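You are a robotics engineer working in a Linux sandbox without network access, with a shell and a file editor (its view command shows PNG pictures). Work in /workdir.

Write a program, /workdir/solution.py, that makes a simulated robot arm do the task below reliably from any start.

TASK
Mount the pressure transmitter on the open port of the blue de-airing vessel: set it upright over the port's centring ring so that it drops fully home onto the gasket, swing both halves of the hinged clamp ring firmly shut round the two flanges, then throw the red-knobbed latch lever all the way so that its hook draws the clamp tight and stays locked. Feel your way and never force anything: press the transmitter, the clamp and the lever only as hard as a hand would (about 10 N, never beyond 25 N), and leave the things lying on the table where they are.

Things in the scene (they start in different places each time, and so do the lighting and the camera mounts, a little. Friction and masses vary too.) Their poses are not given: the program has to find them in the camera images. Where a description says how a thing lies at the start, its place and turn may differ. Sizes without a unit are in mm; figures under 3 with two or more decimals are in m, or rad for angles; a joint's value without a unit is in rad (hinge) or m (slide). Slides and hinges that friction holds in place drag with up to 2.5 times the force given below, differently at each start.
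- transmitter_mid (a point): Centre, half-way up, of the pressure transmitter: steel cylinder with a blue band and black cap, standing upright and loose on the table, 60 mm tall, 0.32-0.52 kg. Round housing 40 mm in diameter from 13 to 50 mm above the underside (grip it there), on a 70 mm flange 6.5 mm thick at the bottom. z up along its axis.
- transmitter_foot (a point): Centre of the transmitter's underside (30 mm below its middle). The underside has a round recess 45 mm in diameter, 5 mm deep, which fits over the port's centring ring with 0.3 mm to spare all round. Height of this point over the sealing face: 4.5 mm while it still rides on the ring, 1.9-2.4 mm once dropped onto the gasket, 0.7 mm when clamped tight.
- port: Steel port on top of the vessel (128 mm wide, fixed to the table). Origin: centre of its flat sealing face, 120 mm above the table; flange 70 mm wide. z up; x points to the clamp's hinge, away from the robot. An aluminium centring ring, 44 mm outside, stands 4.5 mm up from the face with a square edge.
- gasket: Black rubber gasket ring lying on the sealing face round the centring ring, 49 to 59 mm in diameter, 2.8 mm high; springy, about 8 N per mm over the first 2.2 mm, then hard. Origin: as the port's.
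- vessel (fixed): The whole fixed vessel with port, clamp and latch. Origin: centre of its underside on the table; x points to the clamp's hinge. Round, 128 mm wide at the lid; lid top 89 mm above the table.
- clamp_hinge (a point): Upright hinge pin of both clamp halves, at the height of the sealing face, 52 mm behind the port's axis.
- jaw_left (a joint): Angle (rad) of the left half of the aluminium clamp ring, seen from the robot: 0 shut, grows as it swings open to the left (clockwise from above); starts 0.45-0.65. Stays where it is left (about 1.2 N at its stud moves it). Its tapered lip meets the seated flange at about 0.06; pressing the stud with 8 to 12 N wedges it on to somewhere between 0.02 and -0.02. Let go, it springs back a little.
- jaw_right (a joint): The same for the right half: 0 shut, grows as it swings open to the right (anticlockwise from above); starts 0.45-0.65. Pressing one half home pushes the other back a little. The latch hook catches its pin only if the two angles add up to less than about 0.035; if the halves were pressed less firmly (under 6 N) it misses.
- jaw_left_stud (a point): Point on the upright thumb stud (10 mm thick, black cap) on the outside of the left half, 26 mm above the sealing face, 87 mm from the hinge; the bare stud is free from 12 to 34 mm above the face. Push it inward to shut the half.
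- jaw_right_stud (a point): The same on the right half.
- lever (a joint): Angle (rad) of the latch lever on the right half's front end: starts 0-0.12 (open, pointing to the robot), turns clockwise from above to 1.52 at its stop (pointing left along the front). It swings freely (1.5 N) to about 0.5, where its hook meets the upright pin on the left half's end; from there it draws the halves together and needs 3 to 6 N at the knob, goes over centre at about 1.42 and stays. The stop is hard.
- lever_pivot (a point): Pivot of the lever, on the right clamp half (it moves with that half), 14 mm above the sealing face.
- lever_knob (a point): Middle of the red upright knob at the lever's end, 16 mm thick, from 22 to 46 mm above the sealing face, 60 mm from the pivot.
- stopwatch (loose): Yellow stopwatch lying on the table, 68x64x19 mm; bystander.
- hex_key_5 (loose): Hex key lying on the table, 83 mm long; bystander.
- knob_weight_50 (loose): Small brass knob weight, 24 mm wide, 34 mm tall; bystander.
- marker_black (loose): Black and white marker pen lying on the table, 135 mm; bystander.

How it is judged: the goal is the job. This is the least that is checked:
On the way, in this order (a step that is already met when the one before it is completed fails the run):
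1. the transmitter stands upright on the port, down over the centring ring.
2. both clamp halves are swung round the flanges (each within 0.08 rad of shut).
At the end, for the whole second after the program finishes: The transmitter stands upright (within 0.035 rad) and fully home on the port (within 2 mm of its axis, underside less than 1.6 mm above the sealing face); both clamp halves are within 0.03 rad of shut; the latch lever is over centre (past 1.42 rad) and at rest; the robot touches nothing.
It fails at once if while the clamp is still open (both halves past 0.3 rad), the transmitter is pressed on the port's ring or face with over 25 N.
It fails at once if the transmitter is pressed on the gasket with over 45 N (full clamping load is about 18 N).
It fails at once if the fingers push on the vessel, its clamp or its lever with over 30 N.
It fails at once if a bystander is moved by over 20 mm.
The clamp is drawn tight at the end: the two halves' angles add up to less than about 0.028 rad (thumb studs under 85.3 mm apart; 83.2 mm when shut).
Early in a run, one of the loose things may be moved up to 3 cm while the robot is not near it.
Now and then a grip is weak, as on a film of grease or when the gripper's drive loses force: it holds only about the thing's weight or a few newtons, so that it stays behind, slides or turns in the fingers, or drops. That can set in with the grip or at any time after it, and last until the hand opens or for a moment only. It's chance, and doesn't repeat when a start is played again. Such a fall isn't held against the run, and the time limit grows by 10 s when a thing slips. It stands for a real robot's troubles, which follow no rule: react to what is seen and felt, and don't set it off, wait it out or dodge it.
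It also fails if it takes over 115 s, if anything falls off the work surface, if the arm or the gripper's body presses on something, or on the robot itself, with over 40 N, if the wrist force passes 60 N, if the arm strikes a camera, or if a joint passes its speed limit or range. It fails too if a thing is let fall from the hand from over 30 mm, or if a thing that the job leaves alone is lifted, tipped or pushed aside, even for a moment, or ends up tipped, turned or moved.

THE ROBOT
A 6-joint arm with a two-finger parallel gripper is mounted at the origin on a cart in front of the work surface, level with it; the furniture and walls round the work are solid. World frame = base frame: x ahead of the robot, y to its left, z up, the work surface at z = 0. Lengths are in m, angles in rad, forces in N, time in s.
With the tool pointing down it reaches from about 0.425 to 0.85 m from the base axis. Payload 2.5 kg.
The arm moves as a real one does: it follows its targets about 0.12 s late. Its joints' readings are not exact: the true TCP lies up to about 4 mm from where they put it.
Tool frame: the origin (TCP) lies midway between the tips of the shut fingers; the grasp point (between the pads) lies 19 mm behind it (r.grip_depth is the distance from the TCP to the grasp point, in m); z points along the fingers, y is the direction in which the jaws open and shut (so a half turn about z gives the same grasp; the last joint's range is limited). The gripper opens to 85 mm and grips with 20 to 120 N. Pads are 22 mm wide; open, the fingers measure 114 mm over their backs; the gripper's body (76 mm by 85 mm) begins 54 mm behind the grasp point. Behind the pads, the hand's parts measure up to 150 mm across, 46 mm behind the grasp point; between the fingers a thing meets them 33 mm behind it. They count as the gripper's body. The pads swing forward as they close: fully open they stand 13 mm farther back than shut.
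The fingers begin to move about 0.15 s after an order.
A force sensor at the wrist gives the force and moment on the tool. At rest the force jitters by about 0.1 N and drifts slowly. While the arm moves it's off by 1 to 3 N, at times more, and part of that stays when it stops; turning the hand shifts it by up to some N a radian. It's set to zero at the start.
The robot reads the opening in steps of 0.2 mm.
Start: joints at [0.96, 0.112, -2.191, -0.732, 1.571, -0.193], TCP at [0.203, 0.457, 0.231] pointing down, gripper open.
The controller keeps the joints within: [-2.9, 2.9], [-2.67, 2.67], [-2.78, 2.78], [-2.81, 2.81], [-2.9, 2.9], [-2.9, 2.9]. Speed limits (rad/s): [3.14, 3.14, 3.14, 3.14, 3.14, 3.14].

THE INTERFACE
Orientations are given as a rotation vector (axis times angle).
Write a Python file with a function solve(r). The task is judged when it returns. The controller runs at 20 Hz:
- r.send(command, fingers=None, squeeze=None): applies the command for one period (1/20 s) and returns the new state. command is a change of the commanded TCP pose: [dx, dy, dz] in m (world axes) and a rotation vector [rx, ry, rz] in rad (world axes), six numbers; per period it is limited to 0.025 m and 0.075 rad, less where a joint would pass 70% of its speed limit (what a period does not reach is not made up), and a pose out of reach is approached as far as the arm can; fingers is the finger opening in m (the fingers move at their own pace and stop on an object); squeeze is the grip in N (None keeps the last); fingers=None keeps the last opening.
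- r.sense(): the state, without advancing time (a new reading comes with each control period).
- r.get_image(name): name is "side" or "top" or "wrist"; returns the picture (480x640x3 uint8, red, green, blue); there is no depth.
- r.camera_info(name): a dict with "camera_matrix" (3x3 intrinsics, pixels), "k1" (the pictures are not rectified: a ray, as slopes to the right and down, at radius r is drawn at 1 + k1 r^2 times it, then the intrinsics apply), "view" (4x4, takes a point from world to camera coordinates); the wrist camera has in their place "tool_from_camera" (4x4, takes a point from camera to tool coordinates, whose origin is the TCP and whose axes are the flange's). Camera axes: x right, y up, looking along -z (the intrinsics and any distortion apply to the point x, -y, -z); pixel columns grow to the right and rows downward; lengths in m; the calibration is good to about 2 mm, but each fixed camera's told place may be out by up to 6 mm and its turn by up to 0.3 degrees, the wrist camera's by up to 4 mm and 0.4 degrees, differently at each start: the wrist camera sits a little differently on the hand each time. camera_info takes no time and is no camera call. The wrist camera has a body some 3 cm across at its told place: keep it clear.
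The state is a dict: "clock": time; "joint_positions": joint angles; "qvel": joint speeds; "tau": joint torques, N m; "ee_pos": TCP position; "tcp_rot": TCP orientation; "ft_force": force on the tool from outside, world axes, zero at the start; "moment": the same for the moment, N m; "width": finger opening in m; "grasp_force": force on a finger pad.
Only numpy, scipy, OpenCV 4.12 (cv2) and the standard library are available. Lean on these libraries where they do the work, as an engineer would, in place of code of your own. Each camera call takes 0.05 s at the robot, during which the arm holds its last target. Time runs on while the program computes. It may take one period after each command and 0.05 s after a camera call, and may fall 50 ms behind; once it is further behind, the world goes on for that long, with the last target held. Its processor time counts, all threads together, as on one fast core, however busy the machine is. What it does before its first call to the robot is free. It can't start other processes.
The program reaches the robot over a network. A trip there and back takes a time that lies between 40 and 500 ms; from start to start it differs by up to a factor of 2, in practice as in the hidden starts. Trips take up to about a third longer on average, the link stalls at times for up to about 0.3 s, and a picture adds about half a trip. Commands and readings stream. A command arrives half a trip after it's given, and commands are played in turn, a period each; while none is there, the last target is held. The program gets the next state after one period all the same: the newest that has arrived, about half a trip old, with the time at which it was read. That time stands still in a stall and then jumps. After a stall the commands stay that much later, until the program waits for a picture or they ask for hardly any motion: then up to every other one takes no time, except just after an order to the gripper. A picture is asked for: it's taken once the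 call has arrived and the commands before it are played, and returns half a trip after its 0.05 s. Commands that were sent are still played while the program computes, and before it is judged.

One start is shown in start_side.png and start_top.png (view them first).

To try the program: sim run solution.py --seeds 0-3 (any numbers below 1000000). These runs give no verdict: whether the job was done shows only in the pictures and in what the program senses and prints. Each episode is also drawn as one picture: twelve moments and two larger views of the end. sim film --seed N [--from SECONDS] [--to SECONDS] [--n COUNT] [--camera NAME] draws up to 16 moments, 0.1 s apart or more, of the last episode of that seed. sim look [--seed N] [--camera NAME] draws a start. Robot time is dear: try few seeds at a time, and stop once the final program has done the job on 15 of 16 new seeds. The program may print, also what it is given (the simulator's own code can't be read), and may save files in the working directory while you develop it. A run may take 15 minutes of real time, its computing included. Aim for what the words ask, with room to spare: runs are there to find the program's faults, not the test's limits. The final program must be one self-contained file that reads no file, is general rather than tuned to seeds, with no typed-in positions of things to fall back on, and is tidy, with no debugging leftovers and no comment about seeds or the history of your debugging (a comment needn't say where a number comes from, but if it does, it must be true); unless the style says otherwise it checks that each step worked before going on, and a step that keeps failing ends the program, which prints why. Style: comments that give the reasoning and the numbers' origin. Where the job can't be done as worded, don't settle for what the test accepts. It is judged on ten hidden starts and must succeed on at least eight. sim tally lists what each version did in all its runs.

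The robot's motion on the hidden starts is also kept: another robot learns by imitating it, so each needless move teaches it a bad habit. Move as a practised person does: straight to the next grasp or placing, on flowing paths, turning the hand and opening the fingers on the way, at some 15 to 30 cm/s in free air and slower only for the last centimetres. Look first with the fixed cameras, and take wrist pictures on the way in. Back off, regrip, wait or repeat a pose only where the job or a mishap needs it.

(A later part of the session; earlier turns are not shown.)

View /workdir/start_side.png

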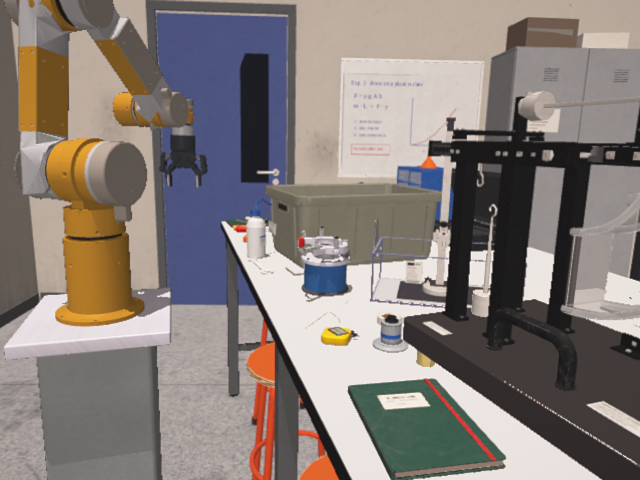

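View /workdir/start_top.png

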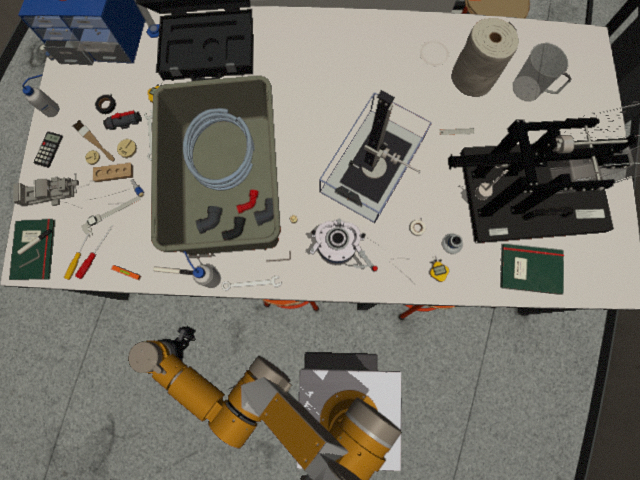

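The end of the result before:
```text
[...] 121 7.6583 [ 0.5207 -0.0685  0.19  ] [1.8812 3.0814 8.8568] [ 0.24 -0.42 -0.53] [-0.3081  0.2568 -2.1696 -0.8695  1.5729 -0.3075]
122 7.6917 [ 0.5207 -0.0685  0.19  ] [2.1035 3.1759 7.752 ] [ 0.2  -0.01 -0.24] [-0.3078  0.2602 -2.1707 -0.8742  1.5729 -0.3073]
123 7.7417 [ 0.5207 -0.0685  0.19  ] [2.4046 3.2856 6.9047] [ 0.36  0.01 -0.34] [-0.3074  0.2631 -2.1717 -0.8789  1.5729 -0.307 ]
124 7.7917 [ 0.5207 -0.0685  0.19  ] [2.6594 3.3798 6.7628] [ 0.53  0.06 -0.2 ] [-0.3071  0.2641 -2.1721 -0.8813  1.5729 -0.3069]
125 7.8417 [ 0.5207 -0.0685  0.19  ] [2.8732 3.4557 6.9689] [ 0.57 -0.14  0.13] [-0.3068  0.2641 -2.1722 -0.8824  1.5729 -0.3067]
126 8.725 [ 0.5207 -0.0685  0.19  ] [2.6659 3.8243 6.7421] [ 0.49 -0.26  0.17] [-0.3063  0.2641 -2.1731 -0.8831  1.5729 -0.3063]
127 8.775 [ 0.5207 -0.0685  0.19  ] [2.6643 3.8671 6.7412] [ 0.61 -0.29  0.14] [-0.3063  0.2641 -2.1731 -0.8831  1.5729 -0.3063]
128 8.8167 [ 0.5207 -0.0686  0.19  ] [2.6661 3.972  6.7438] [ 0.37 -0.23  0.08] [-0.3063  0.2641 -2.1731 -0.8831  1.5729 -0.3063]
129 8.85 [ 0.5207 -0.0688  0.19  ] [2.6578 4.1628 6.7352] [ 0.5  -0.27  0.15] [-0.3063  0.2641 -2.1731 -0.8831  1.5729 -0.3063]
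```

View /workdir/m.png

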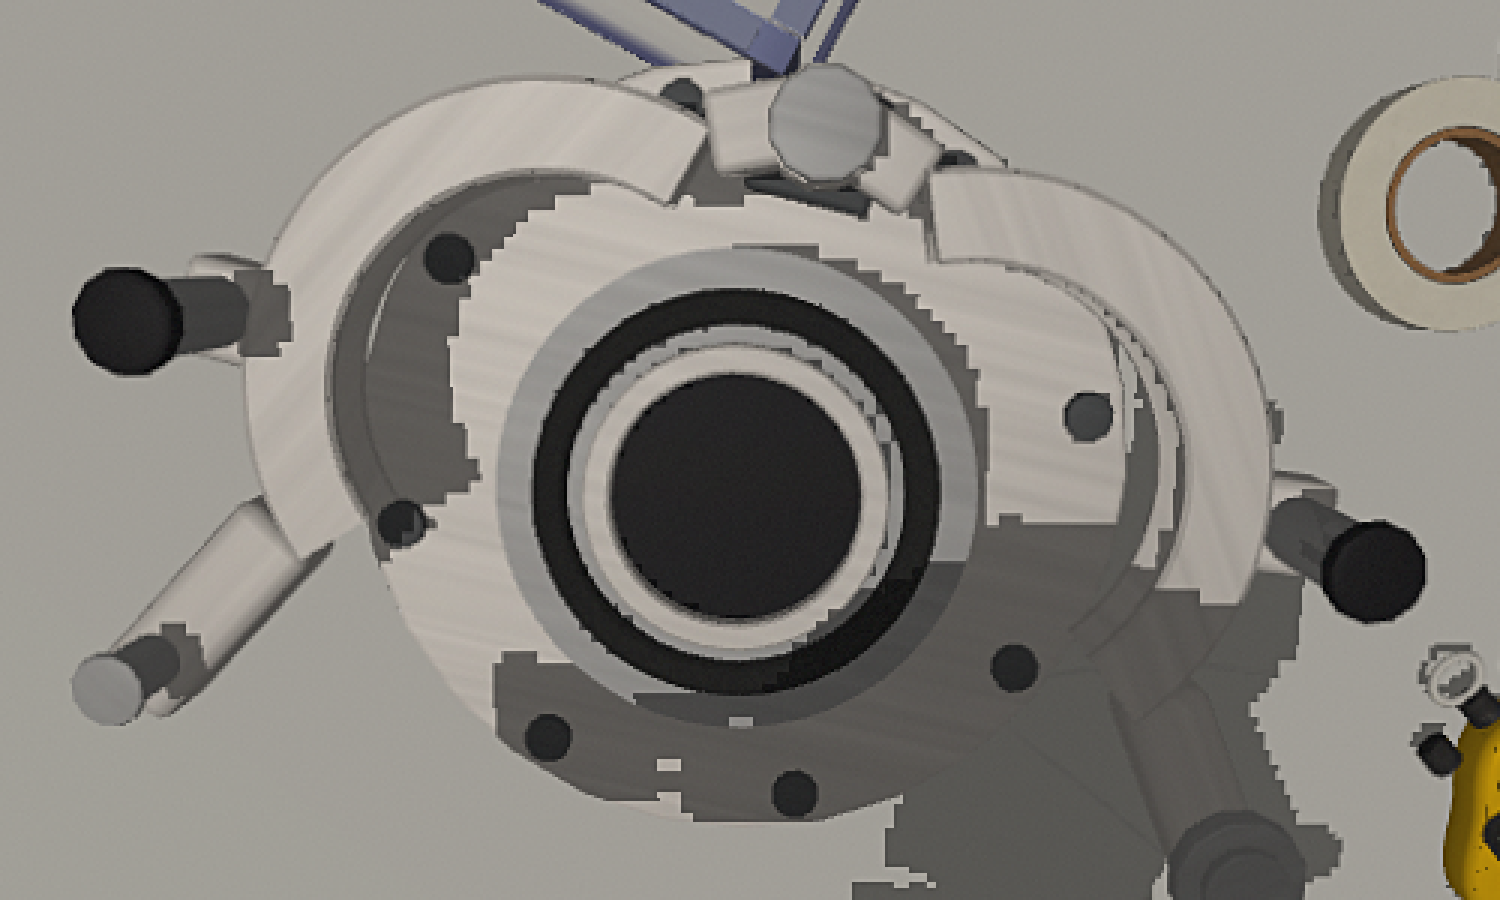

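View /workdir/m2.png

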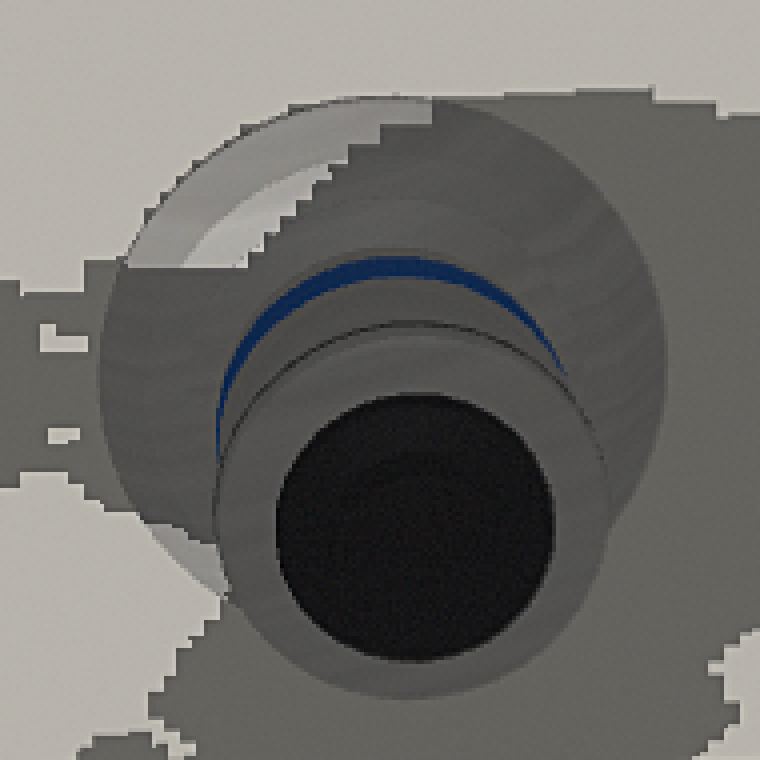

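```bash
cd /workdir; cat > geo.py <<'E'
import cv2,numpy as np,pickle
from scipy.spatial.transform import Rotation as Ro
from scipy.optimize import least_squares
np.set_printoptions(precision=2,suppress=True,linewidth=200)
d=pickle.load(open('d/ex0.pkl','rb')); c=d['info']['wrist']; K=c['camera_matrix']
def proj(P,s,e):
    T=np.eye(4);T[:3,:3]=Ro.from_rotvec(s['tcp_rot']).as_matrix();T[:3,3]=s['ee_pos']
    E=np.eye(4);E[:3,:3]=Ro.from_rotvec(e[3:]).as_matrix();E[:3,3]=e[:3]
    T=T@c['tool_from_camera']@E
    q=(P-T[:3,3])@T[:3,:3]; x=np.stack([q[...,0],-q[...,1]],-1)/-q[...,2:]
    x=x*(1+c['k1']*(x**2).sum(-1,keepdims=True)); return x*K[0,0]+K[:2,2]
obs={'bore':{0:(308.5,128.5),1:(305,165.3),2:(197,325.5)},
'capL':{0:(159.5,79),1:(102.3,106.7)},
'capR':{0:(468,142.5),1:(518,190.3),2:(182.5,173),3:(50,276)},
'knob':{0:(492,332),2:(474,131)},
'pivot':{0:(438,228),1:(473.5,295),2:(316,191),3:(133,168)},
'pin':{0:(149,175),1:(95.3,229.5)},
'hinge':{0:(331,32),1:(335,40.5),2:(81,304)},
'b1':{0:(233.5,68.5),1:(209.6,85.6)},
'b2':{0:(220,139.5),1:(193.5,174.3),2:(225.5,390)},
'b3':{0:(258.5,197.5),1:(242.5,245.3),2:(292.5,359),3:(344,343)},
'b4':{0:(324,213),1:(324.6,264.3),2:(316,291),3:(344,268)},
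'b5':{0:(382.5,178.5),1:(398,222.3),2:(276,221.5),3:(283.5,212)},
'b6':{0:(401.5,110.5),1:(422.3,138.3),3:(197,212.5)},
}
names=list(obs)
def f(x):
    r=[x[:3]/.003*.3,x[3:6]/.005*.3]
    for i,n in enumerate(names):
        for k,uv in obs[n].items(): r.append(proj(x[6+3*i:9+3*i],d['shots'][k][1],x[:6])-uv)
    return np.concatenate(r)
o=least_squares(f,np.r_[np.zeros(6),np.tile([.57,-.07,.12],len(names))],loss='soft_l1',x_scale=.001)
print(o.x[:6]*1000,o.fun.std()); P=o.x[6:].reshape(-1,3)*1000; print(P[0])
H=P[names.index('hinge')]; yaw=np.arctan2(*(H-P[0])[1::-1]); print(yaw)
Q=(P-P[0])@Ro.from_euler('z',yaw).as_matrix()
for n,q in zip(names,Q):
    h=q[:2]-[52,0]; print(n,q,'r',np.hypot(*q[:2]).round(1),'ang',np.degrees(np.arctan2(q[1],q[0])).round(1),'fromH',np.hypot(*h).round(1),np.arctan2(h[1],-h[0]).round(3))
E
python3 geo.py
```

```text
[ 1.92  3.32  0.88  4.69 10.91 -7.95] 14.215722368074239
[569.54 -70.22 120.69]
-0.25470901174212224
bore [0. 0. 0.] r 0.0 ang 0.0 fromH 52.0 0.0
capL [ 9.17 76.91 34.64] r 77.5 ang 83.2 fromH 88.0 1.063
capR [ 16.3  -79.79  36.54] r 81.4 ang -78.5 fromH 87.4 -1.15
knob [ -81.17 -127.45   34.84] r 151.1 ang -122.5 fromH 184.3 -0.763
pivot [-34.15 -84.97  17.88] r 91.6 ang -111.9 fromH 121.0 -0.779
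pin [-41.64  77.14  26.13] r 87.7 ang 118.4 fromH 121.3 0.689
hinge [52.56  0.   12.39] r 52.6 ang 0.0 fromH 0.6 3.142
b1 [ 21.57  54.63 -35.58] r 58.7 ang 68.5 fromH 62.5 1.063
b2 [-22.62  53.48 -31.09] r 58.1 ang 112.9 fromH 91.8 0.622
b3 [-52.65  21.48 -28.19] r 56.9 ang 157.8 fromH 106.8 0.202
b4 [-53.32 -21.93 -30.93] r 57.7 ang -157.6 fromH 107.6 -0.205
b5 [-22.53 -53.11 -33.24] r 57.7 ang -113.0 fromH 91.5 -0.619
b6 [  17.78  -66.03 -111.14] r 68.4 ang -74.9 fromH 74.4 -1.093
```

```bash
cd /workdir; cat > geo2.py <<'E'
import cv2,numpy as np,pickle
d=pickle.load(open('d/ex0.pkl','rb'))
np.set_printoptions(precision=3,suppress=True)
def ray(c,u,v):
    x=cv2.undistortPoints(np.array([[[u,v]]],float),c['camera_matrix'],np.array([c['k1'],0,0,0]))[0,0]
    T=np.linalg.inv(c['view']); return T[:3,3],T[:3,:3]@[x[0],-x[1],-1]
def proj(c,P):
    q=P@c['view'][:3,:3].T+c['view'][:3,3]; x=np.stack([q[...,0],-q[...,1]],-1)/-q[...,2:]
    x=x*(1+c['k1']*(x**2).sum(-1,keepdims=True)); return x*c['camera_matrix'][0,0]+c['camera_matrix'][:2,2]
X,Y=np.meshgrid(np.arange(1.0,.3,-.001),np.arange(.5,-.7,-.001),indexing='ij')
uv=proj(d['info']['top'],np.stack([X,Y,0*X+.07],-1)).astype('f4')
im=cv2.remap(d['top'][...,::-1],uv[...,0],uv[...,1],cv2.INTER_CUBIC)
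for x in np.arange(.4,1,.1): cv2.line(im,(0,int((1-x)*1000)),(1200,int((1-x)*1000)),(0,0,255)); cv2.putText(im,'%.1f'%x,(0,int((1-x)*1000)),0,.5,(0,0,255))
for y in np.arange(-.6,.5,.1): cv2.line(im,(int((.5-y)*1000),0),(int((.5-y)*1000),700),(0,0,255)); cv2.putText(im,'%.1f'%y,(int((.5-y)*1000),690),0,.5,(0,0,255))
s=cv2.resize(d['side'][80:400,240:640,::-1],None,fx=3,fy=3,interpolation=cv2.INTER_CUBIC)
cv2.imwrite('m.png',np.vstack([im,s]))
def tri(a,b):
    o1,d1=ray(d['info']['top'],*a);o2,d2=ray(d['info']['side'],*b)
    t=np.linalg.lstsq(np.c_[d1,-d2],o2-o1,rcond=None)[0]; return o1+t[0]*d1,o2+t[1]*d2
print(tri((260+219,170+66),(417,304)))
print(np.linalg.inv(d['info']['top']['view'])[:3,3],np.linalg.inv(d['info']['side']['view'])[:3,3])
E
python3 geo2.py
```

View /workdir/m.png

```text
(array([ 0.557, -0.389,  0.074]), array([ 0.562, -0.391,  0.076]))
[0.276 0.107 1.402] [ 0.134 -1.185  0.396]
```

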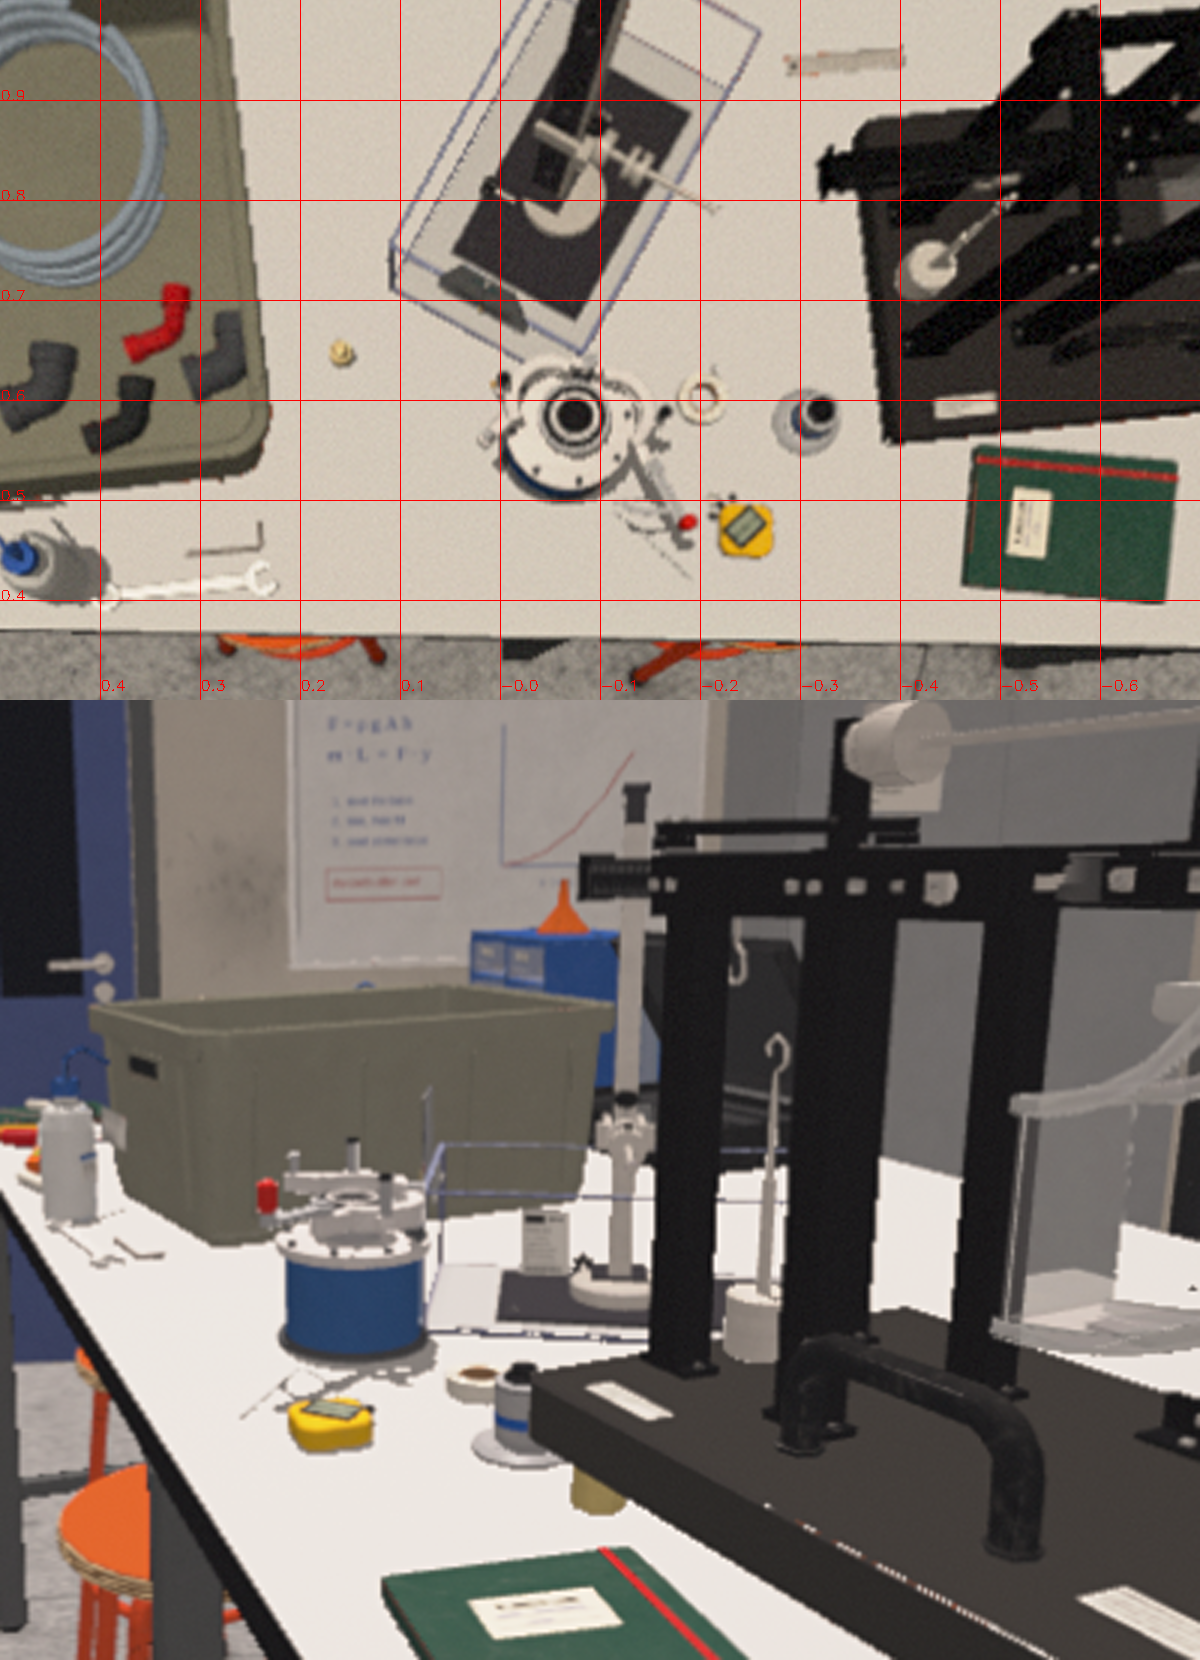

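```bash
cd /workdir; cat > vis.py <<'E'
import cv2
import numpy as np
from scipy.spatial.transform import Rotation
from scipy.optimize import least_squares
MM=1e-3
def unit(a):
    a=np.asarray(a,float); return np.stack([np.cos(a),np.sin(a),np.zeros_like(a)],-1)
class View:
    def __init__(self,image,info,pose):
        self.rgb=image.astype(np.float32); self.grey=self.rgb.max(axis=2) if 0 else cv2.cvtColor(self.rgb,cv2.COLOR_RGB2GRAY)
        self.K,self.k1=np.asarray(info['camera_matrix']),info['k1']; self.R,self.origin=pose[:3,:3],pose[:3,3]
    def project(self,P):
        q=(P-self.origin)@self.R
        s=q[...,:2]*[1,-1]/-q[...,2:]
        s=s*(1+self.k1*np.minimum((s*s).sum(-1,keepdims=True),1.5))
        return s*np.diag(self.K)[:2]+self.K[:2,2]
    def sample(self,im,px):
        px=px.astype(np.float32)
        return cv2.remap(im,px[...,0],px[...,1],cv2.INTER_LINEAR,borderMode=cv2.BORDER_CONSTANT,borderValue=0)
    def plan(self,im,c,half,step):
        g=np.arange(-round(half/step),round(half/step)+1)*step
        P=np.asarray(c)+np.stack(np.meshgrid(g,g,[0.],indexing='ij'),-1)[:,:,0]
        return self.sample(im,self.project(P)),P
def wview(im,s,c,e=np.zeros(3)):
    T=np.eye(4);T[:3,:3]=Rotation.from_rotvec(s['tcp_rot']).as_matrix();T[:3,3]=s['ee_pos']
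    C=c['tool_from_camera'].copy(); C[:3,3]+=e
    return View(im,c,T@C)
def radii(half,step):
    g=np.arange(-round(half/step),round(half/step)+1)*step
    x,y=np.meshgrid(g,g,indexing='ij'); return np.hypot(x,y),np.arctan2(y,x)
def spot_port(v,c,half,step):
    im,P=v.plan(v.grey,c,half,step); r,_=radii(35*MM,step)
    t=cv2.GaussianBlur(1-((r<18*MM)|((r>24.5*MM)&(r<29.5*MM))).astype('f4'),(0,0),.7)
    sc=cv2.matchTemplate(np.log(im+10),t,cv2.TM_CCOEFF_NORMED); n=len(t)//2
    i,j=np.unravel_index(sc.argmax(),sc.shape); b=sc[i,j]; sc[max(i-15,0):i+15,max(j-15,0):j+15]=0
    return P[i+n,j+n],b,sc.max()
def dark_discs(v,c,half,step,rad):
    im,P=v.plan(v.grey,c,half,step); L=np.log(im+10); r,a=radii(1.6*rad,step)
    mean=lambda m: cv2.filter2D(L,-1,(m/m.sum()).astype('f4'))
    ring=(r>1.25*rad)&(r<1.6*rad); sec=((a+np.pi)/(np.pi/3)).astype(int)%6
    sc=np.min([mean(ring&(sec==k)) for k in range(6)],0)-mean(r<.8*rad)
    pk=np.argwhere((sc==cv2.dilate(sc,np.ones(r.shape,'u1')))&(sc>.2))
    return sorted([(sc[i,j],P[i,j]) for i,j in pk],key=lambda t:-t[0])
def edges(v,px,nrm,reach):
    t=np.arange(-reach-2,reach+2.01,.5)
    prof=v.sample(v.grey,px[:,None]+nrm[:,None]*t[:,None])
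    L=np.log(prof+10); g=(L[:,4:]-L[:,:-4])[:,2:-2]; k=g.argmax(1)+4; rows=np.arange(len(px))
    w=k[:,None]+np.arange(-3,4)
    d=np.maximum(prof[rows[:,None],w+1]-prof[rows[:,None],w-1],0)**2+1e-9
    return (d*t[w]).sum(1)/d.sum(1),g.max(1)
E
cat > t1.py <<'E'
from vis import *; import pickle,time
np.set_printoptions(precision=3,suppress=True,linewidth=200)
d=pickle.load(open('d/ex0.pkl','rb')); c=d['info']['top']
for s in range(24):
    t0=time.time()
    v=View(cv2.imread(f'd/top_{s}.png')[...,::-1],c,np.linalg.inv(c['view']))
    p,b,b2=spot_port(v,[.6,0,.122],.3,.002)
    ds=dark_discs(v,[.6,0,.056],.5,.003,.014)
    out=[]
    for sc,q in ds[:4]:
        a=np.arctan2(*(v.origin-q)[1::-1])+np.linspace(-.7,.7,7)
        P=(q*[1,1,0]+.02*unit(a))[:,None]+np.arange(.015,.045,.003)[:,None]*[0,0,1]
        col=v.sample(v.rgb,v.project(P)).mean(0); bl=np.log((col[:,2]+5)/(col[:,0]+5)); 
        w=np.median(v.rgb.reshape(-1,3)[::50],0)
        out.append(f'{sc:.2f} {q[:2]} b{bl.max()-np.log(w[2]/w[0]):.2f}')
    print(s,p[:2],round(b,2),round(b2,2),out,round(time.time()-t0,2))
E
python3 t1.py
```

```text
0 [ 0.572 -0.068] 0.89 0.6 ['1.31 [ 0.594 -0.327] b0.39', '1.16 [ 0.588 -0.075] b0.03', '0.59 [0.348 0.126] b0.02', '0.49 [0.621 0.   ] b0.02'] 0.46
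1 [0.598 0.128] 0.86 0.63 ['1.20 [0.615 0.129] b0.04', '1.12 [ 0.498 -0.234] b0.37', '0.92 [0.456 0.501] b0.02', '0.82 [ 0.387 -0.501] b0.02'] 0.42
2 [ 0.51  -0.084] 0.86 0.62 ['1.33 [ 0.522 -0.093] b0.02', '1.19 [ 0.633 -0.282] b0.26', '0.55 [0.273 0.501] b0.02', '0.54 [0.366 0.126] b0.01'] 0.44
3 [ 0.548 -0.068] 0.87 0.6 ['0.87 [ 0.498 -0.369] b0.31', '0.75 [ 0.564 -0.078] b0.02', '0.57 [0.369 0.12 ] b0.01', '0.53 [ 0.474 -0.195] b0.01'] 0.44
4 [ 0.578 -0.002] 0.91 0.61 ['1.16 [ 0.537 -0.306] b0.12', '1.15 [ 0.594 -0.009] b-0.07', '0.68 [0.336 0.126] b0.01', '0.62 [0.204 0.501] b0.02'] 0.32
5 [ 0.516 -0.006] 0.9 0.62 ['1.04 [ 0.447 -0.357] b0.11', '1.02 [ 0.528 -0.012] b-0.08', '0.61 [ 0.981 -0.501] b-0.02', '0.58 [ 0.699 -0.501] b-0.03'] 0.29
6 [ 0.588 -0.034] 0.88 0.56 ['0.83 [ 0.444 -0.396] b0.10', '0.66 [ 0.603 -0.042] b-0.03', '0.52 [ 0.357 -0.501] b0.01', '0.41 [ 0.603 -0.123] b-0.02'] 0.4
7 [ 0.534 -0.05 ] 0.89 0.61 ['1.15 [ 0.501 -0.312] b0.40', '0.91 [ 0.549 -0.057] b-0.01', '0.72 [ 0.708 -0.501] b-0.03', '0.72 [0.372 0.159] b0.02'] 0.41
8 [0.544 0.018] 0.9 0.61 ['1.11 [ 0.504 -0.333] b0.12', '1.04 [0.558 0.015] b-0.06', '0.76 [0.165 0.501] b0.02', '0.65 [0.222 0.477] b0.02'] 0.41
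9 [ 0.576 -0.066] 0.82 0.61 ['1.05 [ 0.438 -0.267] b0.05', '0.97 [ 0.594 -0.075] b-0.03', '0.71 [ 0.306 -0.501] b0.02', '0.61 [ 0.513 -0.201] b-0.04'] 0.42
10 [ 0.596 -0.038] 0.85 0.64 ['0.95 [ 0.615 -0.045] b0.05', '0.77 [ 0.462 -0.237] b0.24', '0.63 [0.444 0.501] b0.01', '0.51 [ 0.519 -0.165] b0.02'] 0.46
11 [0.536 0.024] 0.85 0.61 ['1.33 [0.549 0.021] b0.02', '1.21 [ 0.444 -0.249] b0.25', '0.56 [0.339 0.279] b-0.26', '0.53 [ 0.546 -0.066] b0.01'] 0.45
12 [ 0.544 -0.002] 0.88 0.61 ['1.06 [ 0.465 -0.252] b0.17', '0.99 [ 0.558 -0.009] b0.02', '0.69 [ 0.663 -0.501] b-0.02', '0.58 [0.492 0.033] b-0.03'] 0.42
13 [ 0.516 -0.034] 0.92 0.62 ['0.81 [ 0.495 -0.276] b0.14', '0.63 [ 0.531 -0.042] b0.03', '0.46 [ 0.441 -0.171] b0.02', '0.42 [0.375 0.114] b0.02'] 0.39
14 [ 0.572 -0.038] 0.89 0.61 ['1.10 [ 0.492 -0.417] b0.45', '0.99 [ 0.588 -0.048] b0.06', '0.62 [ 0.525 -0.186] b0.02', '0.52 [0.522 0.003] b0.02'] 0.42
15 [ 0.502 -0.082] 0.9 0.58 ['0.69 [ 0.471 -0.27 ] b0.04', '0.46 [ 0.402 -0.201] b-0.02', '0.45 [ 0.513 -0.09 ] b-0.04', '0.38 [ 0.51  -0.183] b-0.02'] 0.42
16 [0.56  0.032] 0.8 0.62 ['1.13 [ 0.462 -0.279] b0.04', '0.99 [0.576 0.027] b-0.08', '0.55 [0.366 0.27 ] b-0.09', '0.50 [ 0.585 -0.057] b-0.11'] 0.42
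17 [ 0.604 -0.074] 0.86 0.54 ['0.70 [ 0.483 -0.351] b0.12', '0.65 [ 0.621 -0.084] b-0.03', '0.56 [0.258 0.501] b0.03', '0.45 [0.645 0.   ] b-0.06'] 0.41
18 [0.602 0.074] 0.85 0.6 ['1.32 [0.621 0.072] b0.06', '1.11 [ 0.432 -0.312] b0.45', '0.56 [ 0.321 -0.501] b0.03', '0.53 [0.291 0.501] b0.02'] 0.42
19 [0.58 0.05] 0.87 0.61 ['1.16 [ 0.462 -0.339] b0.26', '0.98 [0.597 0.048] b-0.00', '0.77 [ 0.357 -0.501] b0.02', '0.53 [0.258 0.501] b0.02'] 0.36
20 [ 0.568 -0.054] 0.83 0.57 ['1.17 [ 0.582 -0.063] b0.04', '0.70 [0.444 0.501] b0.02', '0.59 [0.528 0.   ] b0.02', '0.41 [0.663 0.231] b0.01'] 0.38
21 [0.528 0.002] 0.82 0.56 ['1.02 [ 0.411 -0.369] b0.26', '0.67 [0.441 0.501] b-0.04', '0.66 [ 0.54  -0.003] b-0.03', '0.58 [ 0.651 -0.498] b-0.00'] 0.34
22 [ 0.554 -0.064] 0.87 0.59 ['1.18 [ 0.45  -0.405] b0.19', '1.12 [0.249 0.501] b0.02', '1.04 [ 0.567 -0.075] b-0.08', '0.66 [0.348 0.129] b0.02'] 0.35
23 [0.622 0.11 ] 0.84 0.62 ['1.45 [0.639 0.108] b0.06', '1.16 [ 0.546 -0.267] b0.32', '0.46 [0.369 0.159] b0.03', '0.44 [ 0.675 -0.501] b-0.02'] 0.41
```

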